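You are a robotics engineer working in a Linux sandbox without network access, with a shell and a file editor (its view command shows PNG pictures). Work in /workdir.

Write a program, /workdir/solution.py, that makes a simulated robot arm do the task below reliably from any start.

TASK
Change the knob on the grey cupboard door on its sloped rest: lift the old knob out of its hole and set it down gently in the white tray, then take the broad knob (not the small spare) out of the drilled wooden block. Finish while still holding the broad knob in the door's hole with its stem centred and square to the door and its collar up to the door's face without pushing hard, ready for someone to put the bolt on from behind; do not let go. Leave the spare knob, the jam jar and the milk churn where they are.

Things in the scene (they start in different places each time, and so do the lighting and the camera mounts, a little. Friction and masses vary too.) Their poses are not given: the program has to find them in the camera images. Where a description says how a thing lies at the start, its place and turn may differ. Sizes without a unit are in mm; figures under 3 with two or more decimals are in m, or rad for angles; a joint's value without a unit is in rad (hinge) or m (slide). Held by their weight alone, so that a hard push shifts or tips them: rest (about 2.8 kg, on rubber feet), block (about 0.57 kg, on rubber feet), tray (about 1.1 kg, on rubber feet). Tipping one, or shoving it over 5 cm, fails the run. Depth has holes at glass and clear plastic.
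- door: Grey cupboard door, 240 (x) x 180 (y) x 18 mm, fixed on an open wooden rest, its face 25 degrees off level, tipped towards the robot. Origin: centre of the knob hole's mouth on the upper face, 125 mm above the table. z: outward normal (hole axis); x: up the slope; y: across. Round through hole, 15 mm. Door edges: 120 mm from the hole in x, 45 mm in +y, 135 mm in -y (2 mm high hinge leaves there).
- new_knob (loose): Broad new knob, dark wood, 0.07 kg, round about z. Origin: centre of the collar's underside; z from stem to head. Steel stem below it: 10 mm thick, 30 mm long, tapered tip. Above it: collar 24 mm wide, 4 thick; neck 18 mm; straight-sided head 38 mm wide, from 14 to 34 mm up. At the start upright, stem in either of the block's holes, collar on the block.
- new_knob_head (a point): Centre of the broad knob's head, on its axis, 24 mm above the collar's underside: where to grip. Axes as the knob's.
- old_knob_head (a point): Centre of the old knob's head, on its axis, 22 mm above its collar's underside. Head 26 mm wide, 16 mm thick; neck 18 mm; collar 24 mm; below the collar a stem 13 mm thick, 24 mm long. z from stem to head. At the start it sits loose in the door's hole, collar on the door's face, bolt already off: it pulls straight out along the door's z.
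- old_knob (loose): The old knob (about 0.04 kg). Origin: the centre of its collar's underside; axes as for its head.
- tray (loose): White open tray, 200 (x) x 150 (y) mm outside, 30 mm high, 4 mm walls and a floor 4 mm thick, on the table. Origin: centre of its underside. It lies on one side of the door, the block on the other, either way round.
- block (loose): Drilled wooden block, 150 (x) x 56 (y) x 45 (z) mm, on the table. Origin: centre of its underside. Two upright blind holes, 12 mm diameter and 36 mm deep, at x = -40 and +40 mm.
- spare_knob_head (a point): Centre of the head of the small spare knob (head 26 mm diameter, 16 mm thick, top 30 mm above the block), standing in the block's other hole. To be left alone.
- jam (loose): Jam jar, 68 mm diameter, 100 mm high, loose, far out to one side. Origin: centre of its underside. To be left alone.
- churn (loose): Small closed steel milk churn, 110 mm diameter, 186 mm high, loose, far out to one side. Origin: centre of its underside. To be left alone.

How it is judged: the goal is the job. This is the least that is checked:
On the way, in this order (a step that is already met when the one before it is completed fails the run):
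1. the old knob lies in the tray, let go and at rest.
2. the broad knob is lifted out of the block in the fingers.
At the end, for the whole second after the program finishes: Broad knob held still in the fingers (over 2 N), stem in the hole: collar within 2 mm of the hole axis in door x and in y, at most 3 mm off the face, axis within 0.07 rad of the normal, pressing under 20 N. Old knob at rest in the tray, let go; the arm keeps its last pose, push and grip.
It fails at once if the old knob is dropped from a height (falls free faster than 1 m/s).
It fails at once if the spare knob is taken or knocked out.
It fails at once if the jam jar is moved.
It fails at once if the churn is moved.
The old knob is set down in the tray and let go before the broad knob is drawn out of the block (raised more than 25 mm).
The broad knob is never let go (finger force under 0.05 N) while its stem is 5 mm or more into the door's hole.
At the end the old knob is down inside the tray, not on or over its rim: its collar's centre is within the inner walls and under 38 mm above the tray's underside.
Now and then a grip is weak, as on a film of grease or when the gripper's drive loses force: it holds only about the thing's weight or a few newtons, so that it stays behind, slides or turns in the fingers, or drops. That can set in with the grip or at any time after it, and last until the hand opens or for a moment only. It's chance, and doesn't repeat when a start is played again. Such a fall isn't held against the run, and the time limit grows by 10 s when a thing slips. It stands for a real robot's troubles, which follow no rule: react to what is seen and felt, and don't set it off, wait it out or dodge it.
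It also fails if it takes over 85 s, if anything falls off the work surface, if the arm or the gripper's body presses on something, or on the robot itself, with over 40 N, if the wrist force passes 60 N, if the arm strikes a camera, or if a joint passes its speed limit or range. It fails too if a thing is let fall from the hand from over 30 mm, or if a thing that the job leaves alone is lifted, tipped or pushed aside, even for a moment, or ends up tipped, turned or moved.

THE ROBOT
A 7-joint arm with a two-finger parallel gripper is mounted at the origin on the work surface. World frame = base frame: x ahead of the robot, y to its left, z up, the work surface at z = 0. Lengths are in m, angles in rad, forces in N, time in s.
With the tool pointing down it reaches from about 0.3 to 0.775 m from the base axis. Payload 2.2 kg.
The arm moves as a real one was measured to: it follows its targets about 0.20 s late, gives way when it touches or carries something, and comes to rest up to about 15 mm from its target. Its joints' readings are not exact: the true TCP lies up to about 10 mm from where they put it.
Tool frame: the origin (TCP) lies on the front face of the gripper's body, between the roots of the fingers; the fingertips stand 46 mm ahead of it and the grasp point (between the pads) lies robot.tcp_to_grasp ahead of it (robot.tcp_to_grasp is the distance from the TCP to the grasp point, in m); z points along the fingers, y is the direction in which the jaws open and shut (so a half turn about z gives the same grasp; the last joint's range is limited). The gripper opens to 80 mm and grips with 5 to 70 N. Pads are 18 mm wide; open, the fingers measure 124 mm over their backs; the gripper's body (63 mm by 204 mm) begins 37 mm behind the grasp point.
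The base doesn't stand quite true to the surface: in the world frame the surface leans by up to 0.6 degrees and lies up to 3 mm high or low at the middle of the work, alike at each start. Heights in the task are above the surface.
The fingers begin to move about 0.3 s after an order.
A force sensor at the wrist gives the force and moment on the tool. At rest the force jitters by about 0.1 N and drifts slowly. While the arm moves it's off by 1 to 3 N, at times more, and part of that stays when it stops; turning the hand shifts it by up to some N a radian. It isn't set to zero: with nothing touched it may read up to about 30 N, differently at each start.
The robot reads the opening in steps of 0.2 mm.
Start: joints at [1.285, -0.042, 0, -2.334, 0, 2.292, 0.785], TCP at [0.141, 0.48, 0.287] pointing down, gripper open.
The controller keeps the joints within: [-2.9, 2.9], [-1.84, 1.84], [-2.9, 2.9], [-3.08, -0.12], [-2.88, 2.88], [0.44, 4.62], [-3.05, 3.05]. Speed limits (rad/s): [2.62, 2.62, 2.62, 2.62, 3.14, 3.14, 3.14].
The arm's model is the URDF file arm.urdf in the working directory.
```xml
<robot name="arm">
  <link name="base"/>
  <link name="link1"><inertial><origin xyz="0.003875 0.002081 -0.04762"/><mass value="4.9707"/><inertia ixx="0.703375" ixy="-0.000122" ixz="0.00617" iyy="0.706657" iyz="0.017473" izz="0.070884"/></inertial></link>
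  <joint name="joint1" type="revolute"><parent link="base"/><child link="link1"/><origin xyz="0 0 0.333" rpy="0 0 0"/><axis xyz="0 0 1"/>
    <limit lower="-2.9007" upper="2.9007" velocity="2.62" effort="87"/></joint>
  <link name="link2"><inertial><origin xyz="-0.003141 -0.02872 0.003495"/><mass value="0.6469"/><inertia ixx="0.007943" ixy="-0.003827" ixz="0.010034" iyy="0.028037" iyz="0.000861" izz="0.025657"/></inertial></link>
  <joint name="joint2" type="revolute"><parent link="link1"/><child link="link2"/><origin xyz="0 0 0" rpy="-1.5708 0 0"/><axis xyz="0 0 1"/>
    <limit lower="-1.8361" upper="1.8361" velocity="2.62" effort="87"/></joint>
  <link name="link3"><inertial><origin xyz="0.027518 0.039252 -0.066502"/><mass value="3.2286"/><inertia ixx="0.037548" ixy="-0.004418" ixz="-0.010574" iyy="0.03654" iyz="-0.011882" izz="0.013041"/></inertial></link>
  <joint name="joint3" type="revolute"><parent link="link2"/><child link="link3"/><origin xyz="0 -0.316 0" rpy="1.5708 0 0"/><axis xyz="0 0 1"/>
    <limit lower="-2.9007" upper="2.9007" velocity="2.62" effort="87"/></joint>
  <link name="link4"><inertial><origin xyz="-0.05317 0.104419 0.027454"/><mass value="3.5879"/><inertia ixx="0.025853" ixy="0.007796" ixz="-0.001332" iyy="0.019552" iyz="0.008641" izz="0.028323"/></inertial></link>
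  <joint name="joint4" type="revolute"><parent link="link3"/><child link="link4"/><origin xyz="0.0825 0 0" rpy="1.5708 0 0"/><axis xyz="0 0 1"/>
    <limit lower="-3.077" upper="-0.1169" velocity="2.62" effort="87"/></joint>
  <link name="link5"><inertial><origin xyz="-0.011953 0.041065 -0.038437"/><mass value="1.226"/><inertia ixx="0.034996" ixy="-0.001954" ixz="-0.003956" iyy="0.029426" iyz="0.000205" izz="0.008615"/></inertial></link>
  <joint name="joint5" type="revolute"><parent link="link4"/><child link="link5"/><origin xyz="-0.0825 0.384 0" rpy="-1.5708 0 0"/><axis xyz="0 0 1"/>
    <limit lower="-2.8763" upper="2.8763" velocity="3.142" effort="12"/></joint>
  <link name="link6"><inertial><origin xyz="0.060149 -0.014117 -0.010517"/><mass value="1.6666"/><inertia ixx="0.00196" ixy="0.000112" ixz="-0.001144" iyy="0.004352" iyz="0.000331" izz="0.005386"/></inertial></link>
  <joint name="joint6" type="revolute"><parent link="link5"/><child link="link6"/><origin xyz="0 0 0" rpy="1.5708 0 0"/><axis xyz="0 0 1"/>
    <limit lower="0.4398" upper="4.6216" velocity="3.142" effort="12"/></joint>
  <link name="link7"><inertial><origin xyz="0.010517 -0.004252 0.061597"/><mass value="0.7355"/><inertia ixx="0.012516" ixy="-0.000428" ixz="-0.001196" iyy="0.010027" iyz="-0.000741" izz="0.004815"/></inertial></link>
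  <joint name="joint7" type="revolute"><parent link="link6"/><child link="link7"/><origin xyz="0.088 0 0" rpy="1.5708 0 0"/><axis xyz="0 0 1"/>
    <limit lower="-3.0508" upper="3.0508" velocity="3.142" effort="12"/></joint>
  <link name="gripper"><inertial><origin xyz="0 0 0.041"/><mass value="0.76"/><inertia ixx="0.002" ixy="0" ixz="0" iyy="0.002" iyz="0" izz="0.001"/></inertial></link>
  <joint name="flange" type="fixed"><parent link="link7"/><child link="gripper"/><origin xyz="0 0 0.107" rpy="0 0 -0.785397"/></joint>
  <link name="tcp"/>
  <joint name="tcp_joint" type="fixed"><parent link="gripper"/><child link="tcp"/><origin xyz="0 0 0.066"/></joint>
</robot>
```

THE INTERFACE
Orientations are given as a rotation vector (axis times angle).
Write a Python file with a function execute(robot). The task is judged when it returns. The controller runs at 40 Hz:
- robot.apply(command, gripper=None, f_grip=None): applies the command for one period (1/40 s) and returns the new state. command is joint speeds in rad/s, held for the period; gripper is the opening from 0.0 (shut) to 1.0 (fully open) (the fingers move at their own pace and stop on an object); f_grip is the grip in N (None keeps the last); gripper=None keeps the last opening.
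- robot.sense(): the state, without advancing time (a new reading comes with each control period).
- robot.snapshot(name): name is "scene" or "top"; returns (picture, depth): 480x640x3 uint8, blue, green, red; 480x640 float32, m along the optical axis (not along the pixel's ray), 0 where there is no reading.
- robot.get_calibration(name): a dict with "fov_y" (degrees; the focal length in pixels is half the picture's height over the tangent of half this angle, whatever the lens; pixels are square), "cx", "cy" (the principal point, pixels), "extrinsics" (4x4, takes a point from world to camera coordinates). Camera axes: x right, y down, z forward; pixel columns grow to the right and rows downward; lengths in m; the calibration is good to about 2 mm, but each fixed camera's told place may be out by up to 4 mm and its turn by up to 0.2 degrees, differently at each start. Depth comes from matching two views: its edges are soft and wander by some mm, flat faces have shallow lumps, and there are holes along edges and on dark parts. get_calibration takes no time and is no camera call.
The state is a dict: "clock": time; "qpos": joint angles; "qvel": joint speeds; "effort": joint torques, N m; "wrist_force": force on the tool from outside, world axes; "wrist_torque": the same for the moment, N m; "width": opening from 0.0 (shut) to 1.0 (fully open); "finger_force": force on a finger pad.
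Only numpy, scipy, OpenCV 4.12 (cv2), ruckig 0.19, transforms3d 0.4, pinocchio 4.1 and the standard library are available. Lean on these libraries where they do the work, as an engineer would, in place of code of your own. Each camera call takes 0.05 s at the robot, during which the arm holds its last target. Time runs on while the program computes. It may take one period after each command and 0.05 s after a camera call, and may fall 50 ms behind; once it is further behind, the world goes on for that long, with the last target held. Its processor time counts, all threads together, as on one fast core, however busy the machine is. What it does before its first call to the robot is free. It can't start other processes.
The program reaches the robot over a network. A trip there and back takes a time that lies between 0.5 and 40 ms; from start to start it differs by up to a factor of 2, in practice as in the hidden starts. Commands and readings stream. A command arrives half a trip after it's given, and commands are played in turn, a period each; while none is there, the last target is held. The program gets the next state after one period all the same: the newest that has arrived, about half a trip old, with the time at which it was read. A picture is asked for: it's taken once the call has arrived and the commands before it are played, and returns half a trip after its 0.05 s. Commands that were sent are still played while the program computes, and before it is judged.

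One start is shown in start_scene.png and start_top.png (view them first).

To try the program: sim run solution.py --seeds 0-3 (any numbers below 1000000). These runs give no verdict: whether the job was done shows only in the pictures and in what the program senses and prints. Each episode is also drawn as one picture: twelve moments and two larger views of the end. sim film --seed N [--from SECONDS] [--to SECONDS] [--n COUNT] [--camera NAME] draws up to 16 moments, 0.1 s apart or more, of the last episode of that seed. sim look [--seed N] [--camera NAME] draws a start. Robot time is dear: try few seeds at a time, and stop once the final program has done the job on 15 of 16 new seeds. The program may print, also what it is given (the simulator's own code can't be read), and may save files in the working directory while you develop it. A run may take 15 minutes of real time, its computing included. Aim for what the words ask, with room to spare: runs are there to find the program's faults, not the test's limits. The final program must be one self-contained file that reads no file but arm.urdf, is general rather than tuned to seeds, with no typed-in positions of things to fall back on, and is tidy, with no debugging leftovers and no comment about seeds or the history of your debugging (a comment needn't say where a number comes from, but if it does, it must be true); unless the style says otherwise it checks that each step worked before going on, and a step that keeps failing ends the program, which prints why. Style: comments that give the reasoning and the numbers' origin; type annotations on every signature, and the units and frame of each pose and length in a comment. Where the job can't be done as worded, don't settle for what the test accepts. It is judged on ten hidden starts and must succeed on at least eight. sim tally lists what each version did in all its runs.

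View /workdir/start_scene.png

View /workdir/start_top.png

```bash
cd /workdir; ls -la; sim --help; sim run --help; sim look --help; sim film --help; nproc; python --version; diff <(cat arm.urdf) /dev/null | head -5
```

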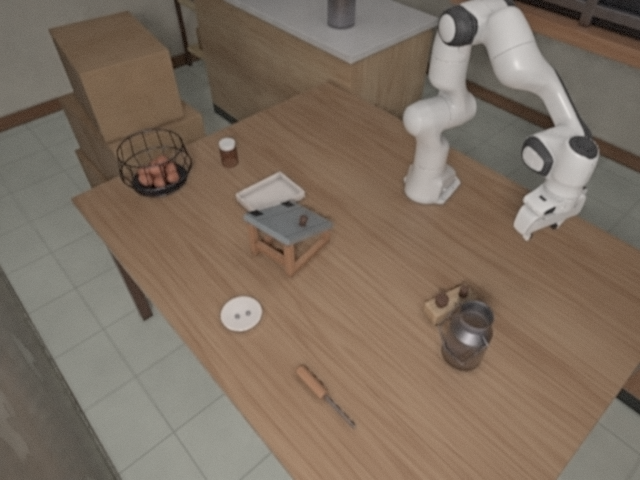

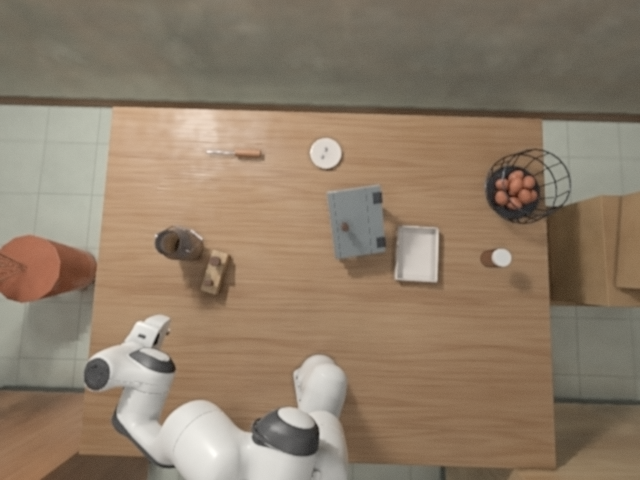

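```text
total 744
drwxr-xr-x  3 agent agent   4096 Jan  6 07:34 .
drwxr-xr-x 23 root  root    4096 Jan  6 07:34 ..
-rw-r--r--  1 agent agent   3567 Jan  1  1970 arm.urdf
drwxr-xr-x  2 agent agent   4096 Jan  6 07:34 pics
-rw-r--r--  1 agent agent 390388 Jan  1  1970 start_scene.png
-rw-r--r--  1 agent agent 351849 Jan  1  1970 start_top.png
usage: sim [-h] {run,look,film,tally} ...

positional arguments:
  {run,look,film,tally}

options:
  -h, --help            show this help message and exit
usage: sim run [-h] [--seeds SEEDS] [--film] program

positional arguments:
  program

options:
  -h, --help     show this help message and exit
  --seeds SEEDS
  --film
usage: sim look [-h] [--seed SEED] [--camera CAMERA]

options:
  -h, --help       show this help message and exit
  --seed SEED
  --camera CAMERA
usage: sim film [-h] [--seed SEED] [--from START] [--to STOP] [--n N]
                [--camera CAMERA]

options:
  -h, --help       show this help message and exit
  --seed SEED
  --from START
  --to STOP
  --n N
  --camera CAMERA
4
Python 3.13.15
1,28d0
< <robot name="arm">
<   <link name="base"/>
<   <link name="link1"><inertial><origin xyz="0.003875 0.002081 -0.04762"/><mass value="4.9707"/><inertia ixx="0.703375" ixy="-0.000122" ixz="0.00617" iyy="0.706657" iyz="0.017473" izz="0.070884"/></inertial></link>
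<   <joint name="joint1" type="revolute"><parent link="base"/><child link="link1"/><origin xyz="0 0 0.333" rpy="0 0 0"/><axis xyz="0 0 1"/>
```

```bash
cd /workdir; mkdir -p data; cat > cap.py <<'E'
import numpy as np, pickle, time, os
def execute(robot):
    out={'s':robot.sense(),'t2g':robot.tcp_to_grasp}
    print([a for a in dir(robot) if not a.startswith('_')])
    for n in ('scene','top'):
        out[n]=[robot.snapshot(n) for _ in range(8)]
        out[n+'_cal']=robot.get_calibration(n)
        print(out[n+'_cal'])
    print(out['s'],robot.tcp_to_grasp, robot.sense()['clock'])
    pickle.dump(out,open('data/cap_%d.pkl'%time.time_ns(),'wb'))
E
time sim run cap.py --seeds 0-5; ls -la data pics; sim tally
```

```text
seed 0: ran (2.13 s)
  peaks (forces smoothed over 0.04 s; joint_speed as a share of its limit): {'wrist_N': 0.03, 'joint_speed': 0.0}
  printed:
    ['Unreachable', 'apply', 'get_calibration', 'sense', 'snapshot', 'tcp_to_grasp']
    {'fov_y': 53.253750466724114, 'cx': 321.5523629166693, 'cy': 232.10963542108985, 'extrinsics': array([[-7.48399210e-01,  6.63247760e-01,  1.01567608e-03,
             3.68486993e-01],
           [ 4.88849442e-01,  5.52644319e-01, -6.74989244e-01,
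            -1.77609262e-01],
           [-4.48246412e-01, -5.04664904e-01, -7.37826869e-01,
             1.77149108e+00],
           [ 0.00000000e+00,  0.00000000e+00,  0.00000000e+00,
             1.00000000e+00]])}
    {'fov_y': 70.35192667764917, 'cx': 319.5462052966703, 'cy': 237.82159954642628, 'extrinsics': array([[-0.00591925, -0.99994732,  0.00838627, -0.0089884 ],
           [-0.99189319,  0.0048066 , -0.12698348,  0.52244048],
           [ 0.12693648, -0.00906993, -0.99186938,  1.23130959],
           [ 0.        ,  0.        ,  0.        ,  1.        ]])}
    {'clock': 0.0, 'qpos': array([ 1.28489819e+00, -4.08954084e-02, -1.22207453e-04, -2.33368312e+00,
           -2.84619997e-07,  2.29231407e+00,  7.85403294e-01]), 'qvel': array([-1.28926569e-03, -3.74230255e-04, -1.12860979e-03, -9.86148993e-06,
            6.39180787e-04,  1.23079516e-03, -2.97105000e-05]), 'effort': array([ 1.03008420e-01, -2.66978456e+01,  8.60478953e-02,  2.07501684e+01,
            4.68003332e-01,  2.27588228e+00, -3.95758074e-03]), 'wrist_force': array([ 2.95141322,  5.67188611, -9.50036235]), 'wrist_torque': array([ 0.14637623, -0.18342862, -0.06560367]), 'finger_force': 0.0, 'width': 0.9997267080745342} 0.0374 0.8333
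seed 1: ran (2.18 s, 0.06 s of it while the program computed)
  peaks (forces smoothed over 0.04 s; joint_speed as a share of its limit): {'wrist_N': 0.03, 'joint_speed': 0.0}
  printed:
    ['Unreachable', 'apply', 'get_calibration', 'sense', 'snapshot', 'tcp_to_grasp']
    {'fov_y': 53.253750466724114, 'cx': 321.5523629166693, 'cy': 232.10963542108985, 'extrinsics': array([[-7.33401355e-01,  6.79795803e-01, -3.43650537e-04,
             3.56937566e-01],
           [ 5.00423861e-01,  5.39542681e-01, -6.77103873e-01,
            -1.92276926e-01],
           [-4.60106957e-01, -4.96760869e-01, -7.35887374e-01,
             1.74014508e+00],
           [ 0.00000000e+00,  0.00000000e+00,  0.00000000e+00,
             1.00000000e+00]])}
    {'fov_y': 70.35192667764917, 'cx': 319.5462052966703, 'cy': 237.82159954642628, 'extrinsics': array([[-0.02009169, -0.99978963,  0.00412548,  0.01119236],
           [-0.99057873,  0.01934717, -0.13557088,  0.52096619],
           [ 0.13546255, -0.00681046, -0.99075906,  1.25125514],
           [ 0.        ,  0.        ,  0.        ,  1.        ]])}
    {'clock': 0.0, 'qpos': array([ 1.28490033e+00, -4.08934435e-02, -1.25197510e-04, -2.33368525e+00,
            3.21045597e-07,  2.29231974e+00,  7.85399056e-01]), 'qvel': array([-0.00110171,  0.00010209,  0.0013184 ,  0.0010997 ,  0.00080018,
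            0.00025724,  0.00033774]), 'effort': array([ 1.04060171e-01, -2.66900196e+01,  8.98101521e-02,  2.07594844e+01,
            4.74974658e-01,  2.27888803e+00, -4.08011529e-03]), 'wrist_force': array([ 0.84443605, -5.4076951 , -2.44981095]), 'wrist_torque': array([-0.06047656,  0.0113856 , -0.05957363]), 'finger_force': 0.0, 'width': 0.9997267080745342} 0.0374 0.825
seed 2: ran (2.18 s, 0.05 s of it while the program computed)
  peaks (forces smoothed over 0.04 s; joint_speed as a share of its limit): {'wrist_N': 0.03, 'joint_speed': 0.0}
  printed:
    ['Unreachable', 'apply', 'get_calibration', 'sense', 'snapshot', 'tcp_to_grasp']
    {'fov_y': 53.253750466724114, 'cx': 321.5523629166693, 'cy': 232.10963542108985, 'extrinsics': array([[-0.73811717,  0.67426574, -0.02342539,  0.38880298],
           [ 0.50430051,  0.52832618, -0.68304644, -0.18852813],
           [-0.44817857, -0.51598175, -0.72999918,  1.77290087],
           [ 0.        ,  0.        ,  0.        ,  1.        ]])}
    {'fov_y': 70.35192667764917, 'cx': 319.5462052966703, 'cy': 237.82159954642628, 'extrinsics': array([[ 0.01478967, -0.9993548 ,  0.03273001, -0.02070859],
           [-0.99134128, -0.01892674, -0.12993936,  0.52453386],
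           [ 0.13047499, -0.03052485, -0.99098159,  1.25573824],
           [ 0.        ,  0.        ,  0.        ,  1.        ]])}
    {'clock': 0.0, 'qpos': array([ 1.28490322e+00, -4.08933701e-02, -1.23818549e-04, -2.33368332e+00,
           -2.01162095e-06,  2.29232146e+00,  7.85400485e-01]), 'qvel': array([ 7.92844053e-04,  6.13825957e-04,  7.02232576e-04, -9.44905240e-04,
            6.41847885e-04, -3.97191676e-04, -5.87242003e-05]), 'effort': array([ 1.02867236e-01, -2.66972030e+01,  7.81135348e-02,  2.07500830e+01,
            4.70147356e-01,  2.27641342e+00, -1.24226671e-02]), 'wrist_force': array([-0.22067606, -2.06024042, -8.15309272]), 'wrist_torque': array([ 0.06486805,  0.11799514, -0.03265809]), 'finger_force': 0.0, 'width': 0.9997267080745342} 0.0374 0.825
seed 3: ran (2.13 s)
  peaks (forces smoothed over 0.04 s; joint_speed as a share of its limit): {'wrist_N': 0.03, 'joint_speed': 0.0}
  printed:
    ['Unreachable', 'apply', 'get_calibration', 'sense', 'snapshot', 'tcp_to_grasp']
    {'fov_y': 53.253750466724114, 'cx': 321.5523629166693, 'cy': 232.10963542108985, 'extrinsics': array([[-0.7403746 ,  0.67210222, -0.0111379 ,  0.38828636],
           [ 0.49910344,  0.53855258, -0.6788644 , -0.1849145 ],
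           [-0.45026793, -0.50817292, -0.73417918,  1.76658262],
           [ 0.        ,  0.        ,  0.        ,  1.        ]])}
    {'fov_y': 70.35192667764917, 'cx': 319.5462052966703, 'cy': 237.82159954642628, 'extrinsics': array([[ 0.02325449, -0.99972771, -0.00193087,  0.00458807],
           [-0.99449808, -0.02293543, -0.10221316,  0.50230705],
           [ 0.10214105,  0.00429717, -0.99476065,  1.27001474],
           [ 0.        ,  0.        ,  0.        ,  1.        ]])}
    {'clock': 0.0, 'qpos': array([ 1.28490114e+00, -4.08937559e-02, -1.25960006e-04, -2.33368356e+00,
            3.20669901e-06,  2.29231861e+00,  7.85401161e-01]), 'qvel': array([ 1.23353113e-04,  8.66959092e-04, -3.19506024e-04, -6.46279400e-04,
            2.04614759e-05, -1.49670487e-03, -2.25982966e-04]), 'effort': array([ 1.10812694e-01, -2.66938610e+01,  8.21994176e-02,  2.07429359e+01,
            4.69943893e-01,  2.28095585e+00, -2.44678982e-03]), 'wrist_force': array([ 2.67732001, -0.00511288,  0.26106817]), 'wrist_torque': array([-0.00016028, -0.03836502, -0.022799  ]), 'finger_force': 0.0, 'width': 0.9997267080745342} 0.0374 0.825
seed 4: ran (2.2 s, 0.07 s of it while the program computed)
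  peaks (forces smoothed over 0.04 s; joint_speed as a share of its limit): {'wrist_N': 0.03, 'joint_speed': 0.0}
  printed:
    ['Unreachable', 'apply', 'get_calibration', 'sense', 'snapshot', 'tcp_to_grasp']
    {'fov_y': 53.253750466724114, 'cx': 321.5523629166693, 'cy': 232.10963542108985, 'extrinsics': array([[-0.72803293,  0.68545252, -0.01108522,  0.34465602],
           [ 0.5031216 ,  0.52325233, -0.68780495, -0.18172179],
           [-0.46565728, -0.50632187, -0.7258109 ,  1.78380928],
           [ 0.        ,  0.        ,  0.        ,  1.        ]])}
    {'fov_y': 70.35192667764917, 'cx': 319.5462052966703, 'cy': 237.82159954642628, 'extrinsics': array([[ 1.32882332e-02, -9.99888471e-01, -6.81678652e-03,
             1.19287836e-03],
           [-9.90353639e-01, -1.22205403e-02, -1.38022923e-01,
             5.25481543e-01],
           [ 1.37924225e-01,  8.58511014e-03, -9.90405576e-01,
             1.25411666e+00],
           [ 0.00000000e+00,  0.00000000e+00,  0.00000000e+00,
             1.00000000e+00]])}
    {'clock': 0.0, 'qpos': array([ 1.28490084e+00, -4.08933532e-02, -1.24423990e-04, -2.33368184e+00,
            7.68291871e-07,  2.29231846e+00,  7.85396509e-01]), 'qvel': array([-0.00037751, -0.0004126 , -0.00065522,  0.00029263,  0.00051237,
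           -0.00097323, -0.00022931]), 'effort': array([ 1.05675742e-01, -2.67035367e+01,  7.93395331e-02,  2.07515182e+01,
            4.66383736e-01,  2.28671623e+00, -1.43185214e-02]), 'wrist_force': array([-6.66965668, -0.56297846, -2.01451546]), 'wrist_torque': array([ 0.0135831 ,  0.2030638 , -0.07003735]), 'finger_force': 0.0, 'width': 0.9997267080745342} 0.0374 0.8333
seed 5: ran (2.13 s)
  peaks (forces smoothed over 0.04 s; joint_speed as a share of its limit): {'wrist_N': 0.03, 'joint_speed': 0.0}
  printed:
    ['Unreachable', 'apply', 'get_calibration', 'sense', 'snapshot', 'tcp_to_grasp']
    {'fov_y': 53.253750466724114, 'cx': 321.5523629166693, 'cy': 232.10963542108985, 'extrinsics': array([[-0.76341996,  0.64580543,  0.01119416,  0.39984692],
           [ 0.4682107 ,  0.56525398, -0.67916617, -0.16203879],
           [-0.44493674, -0.51324779, -0.73389918,  1.75517857],
           [ 0.        ,  0.        ,  0.        ,  1.        ]])}
    {'fov_y': 70.35192667764917, 'cx': 319.5462052966703, 'cy': 237.82159954642628, 'extrinsics': array([[-0.01483147, -0.99963162,  0.0227298 , -0.00224434],
           [-0.99240632,  0.01194062, -0.1224219 ,  0.51208786],
           [ 0.12210539, -0.02437289, -0.99221784,  1.24853068],
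           [ 0.        ,  0.        ,  0.        ,  1.        ]])}
    {'clock': 0.0, 'qpos': array([ 1.28490130e+00, -4.08956267e-02, -1.24981487e-04, -2.33368683e+00,
            1.17558682e-06,  2.29231577e+00,  7.85395859e-01]), 'qvel': array([-6.35771009e-04, -9.79967922e-04,  3.23626918e-04, -2.98554475e-05,
            5.85808074e-04, -2.33394770e-03, -9.72933542e-04]), 'effort': array([ 1.08939958e-01, -2.67054375e+01,  8.65122116e-02,  2.07393336e+01,
            4.64971511e-01,  2.27446984e+00, -7.63897118e-04]), 'wrist_force': array([ 1.29760885, -6.67116151, -1.3045262 ]), 'wrist_torque': array([-0.38747091, -0.12865487,  0.28464841]), 'finger_force': 0.0, 'width': 0.9997267080745342} 0.0374 0.825
6 run
data:
total 201632
drwxr-xr-x 2 agent agent     4096 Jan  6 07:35 .
drwxr-xr-x 4 agent agent     4096 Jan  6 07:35 ..
-rw-r--r-- 1 agent agent 34409092 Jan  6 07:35 cap_1799220928651835603.pkl
-rw-r--r-- 1 agent agent 34409092 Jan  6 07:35 cap_1799220928845617940.pkl
-rw-r--r-- 1 agent agent 34409092 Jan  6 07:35 cap_1799220928858477720.pkl
-rw-r--r-- 1 agent agent 34409092 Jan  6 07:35 cap_1799220928860329918.pkl
-rw-r--r-- 1 agent agent 34409092 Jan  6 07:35 cap_1799220941713596296.pkl
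-rw-r--r-- 1 agent agent 34409092 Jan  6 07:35 cap_1799220942373321064.pkl

pics:
total 8
drwxr-xr-x 2 agent agent 4096 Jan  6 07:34 .
drwxr-xr-x 4 agent agent 4096 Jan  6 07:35 ..
version 1, cap.py: 6 runs, on seeds 0-5; peak wrist force 0 N, highest fall 0 mm, largest shift of a thing to be left alone 0 mm
The program as it stands hasn't run.

real	0m30.714s
user	0m0.037s
sys	0m0.011s
```

```bash
cd /workdir; cat > v.py <<'E'
import numpy as np,pickle,glob,cv2
def load(): return [pickle.load(open(f,'rb')) for f in sorted(glob.glob('data/cap_*.pkl'))]
def cloud(d,cal):
    f=240/np.tan(np.radians(cal['fov_y']/2)); v,u=np.mgrid[:480,:640]
    P=np.stack([(u-cal['cx'])/f*d,(v-cal['cy'])/f*d,d],-1); E=cal['extrinsics']
    return (P-E[:3,3])@E[:3,:3]
def avg(c,n):
    D=np.array([s[1] for s in c[n]]); k=(D>0).sum(0)
    return np.mean([s[0] for s in c[n]],0), np.where(k>=4,D.sum(0)/np.maximum(k,1),0)
if __name__=='__main__':
  C=load()
  for n in ('top','scene'):
    cv2.imwrite('pics/all_%s.png'%n,np.vstack([np.hstack([c[n][0][0] for c in C[i:i+3]]) for i in (0,3)]))
    c=C[0]; im,d=avg(c,n); P=cloud(d,c[n+'_cal']); P1=cloud(c[n][0][1],c[n+'_cal'])
    sl=np.s_[160:320,140:460] if n=='top' else np.s_[160:350,190:510]
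    col=lambda z,d,a,b:cv2.applyColorMap(np.clip((z-a)/(b-a)*255,0,255).astype(np.uint8),cv2.COLORMAP_TURBO)*(d>0)[...,None].astype(np.uint8)
    ims=[im.astype(np.uint8),col(P[...,2],d,-.01,.2),col(P[...,2],d,-.01,.01),col(P1[...,2],c[n][0][1],-.01,.01)]
    ims=[cv2.resize(i[sl],None,fx=3,fy=3,interpolation=cv2.INTER_NEAREST) for i in ims]
    cv2.imwrite('pics/z_%s.png'%n,np.vstack([np.hstack(ims[:2]),np.hstack(ims[2:])]))
E
python v.py; python -c "import matplotlib; print('mpl')"
```

View /workdir/pics/all_top.png

View /workdir/pics/all_scene.png

View /workdir/pics/z_top.png

View /workdir/pics/z_scene.png

```text
Traceback (most recent call last):
  File "<string>", line 1, in <module>
    import matplotlib; print('mpl')
    ^^^^^^^^^^^^^^^^^
ModuleNotFoundError: No module named 'matplotlib'
```

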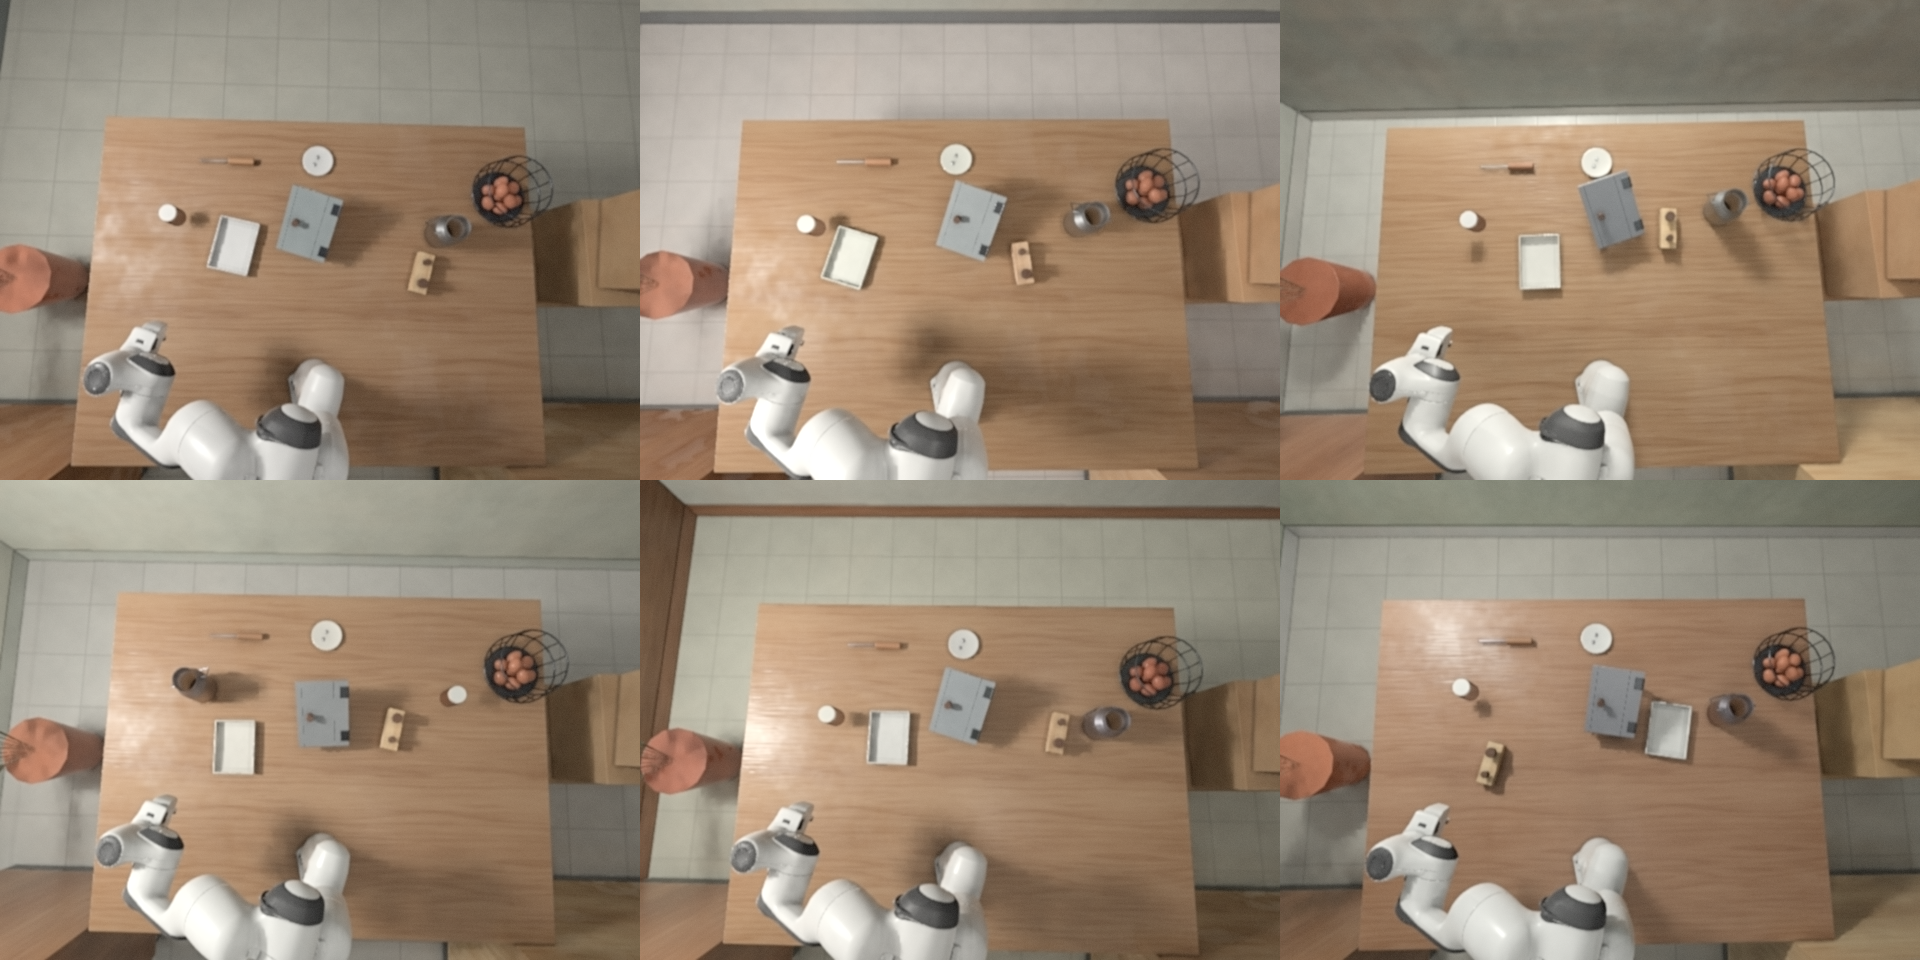

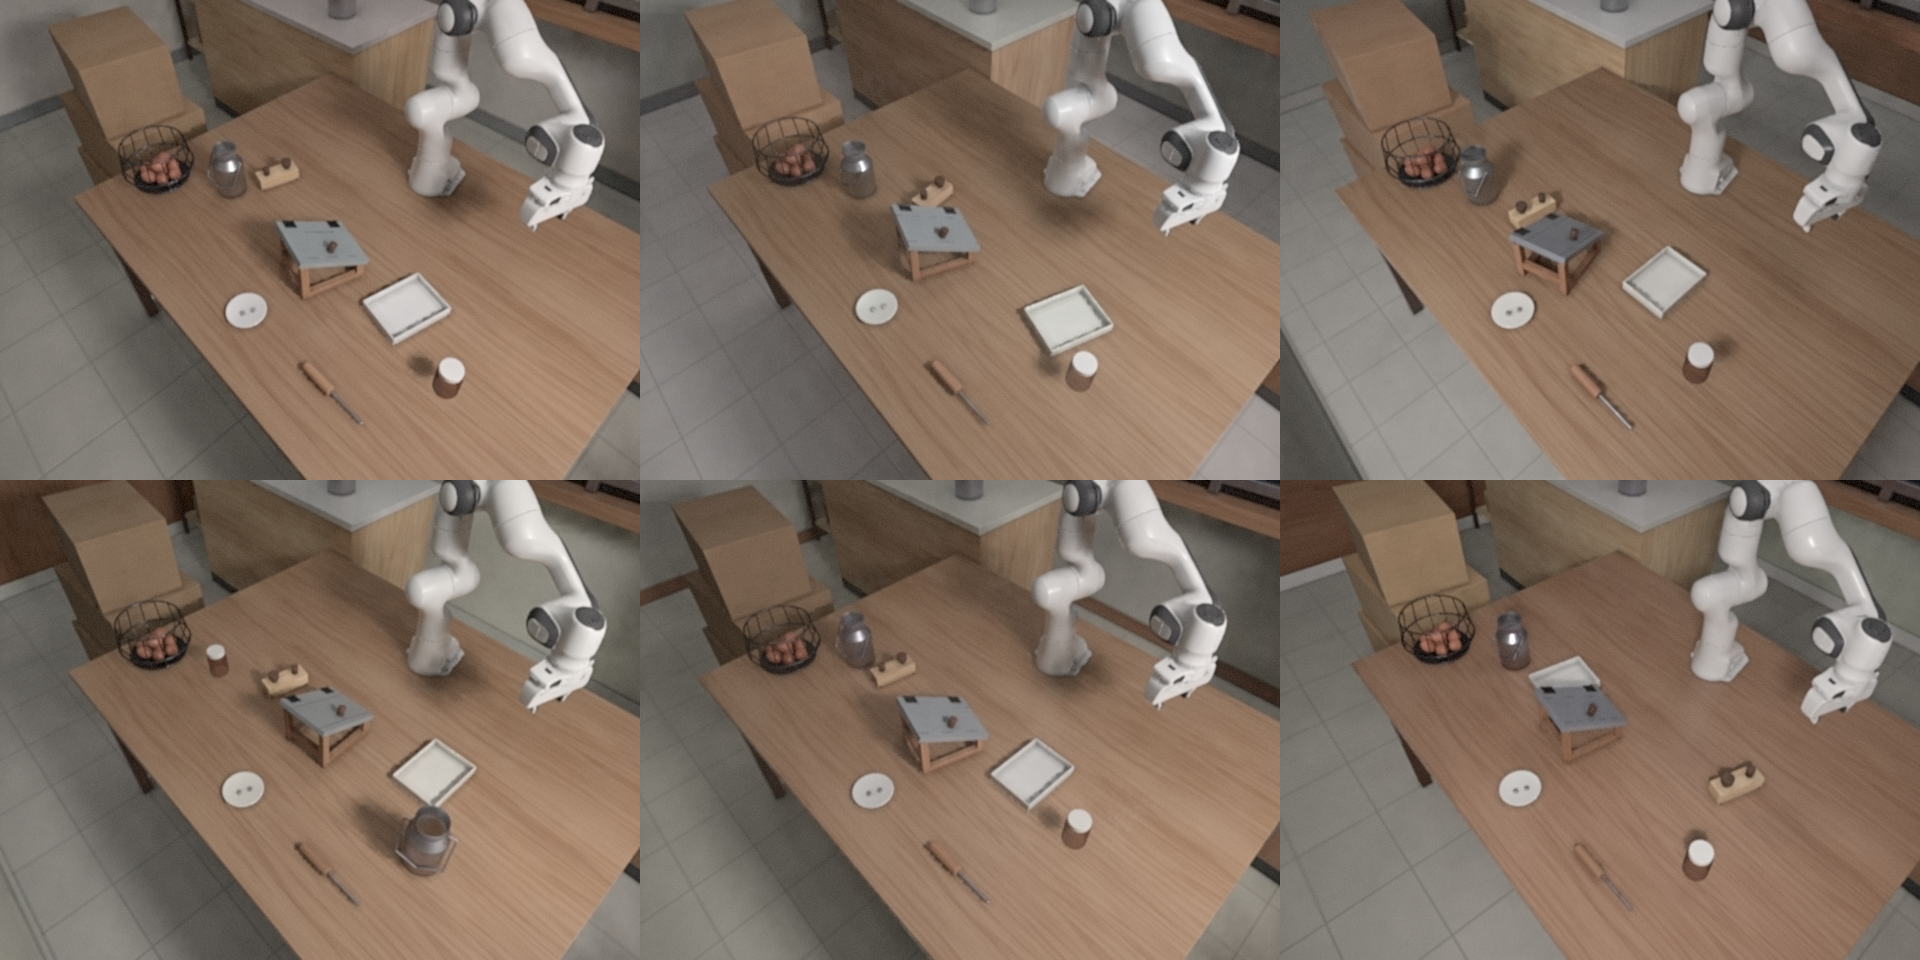

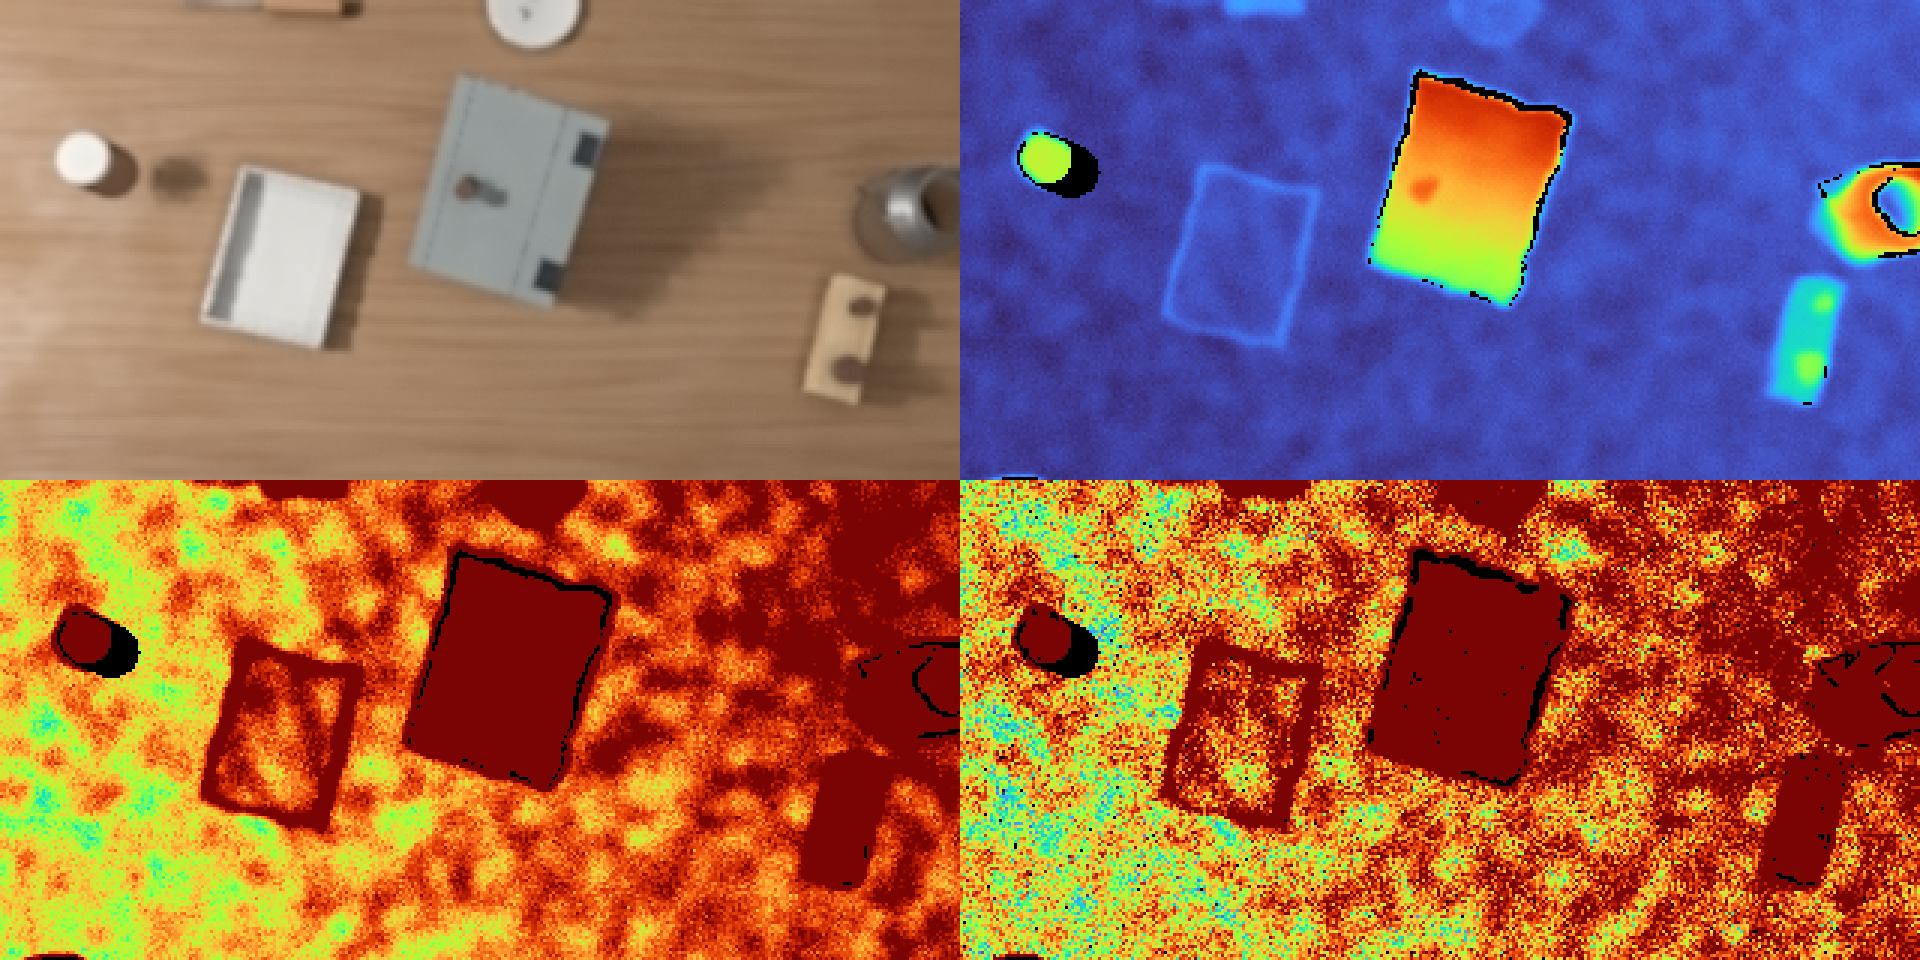

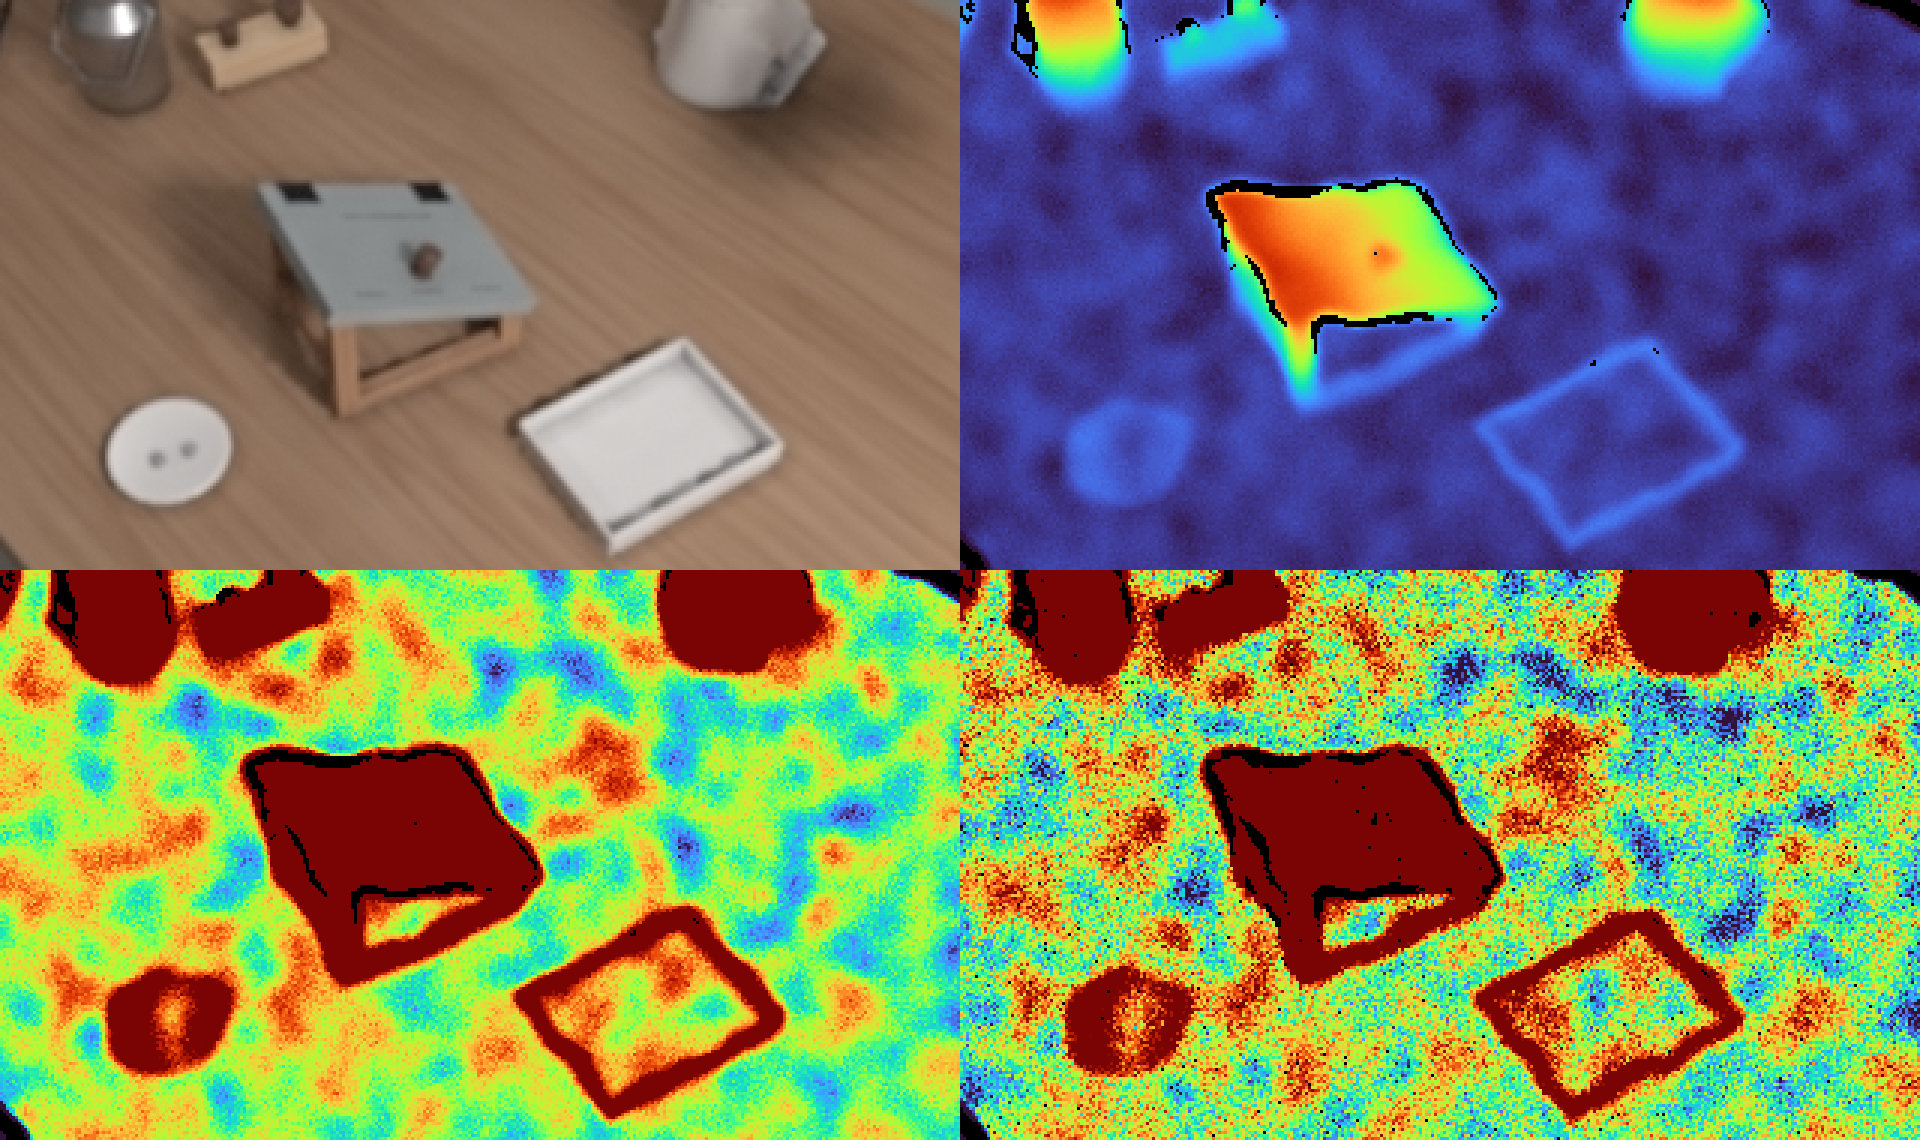

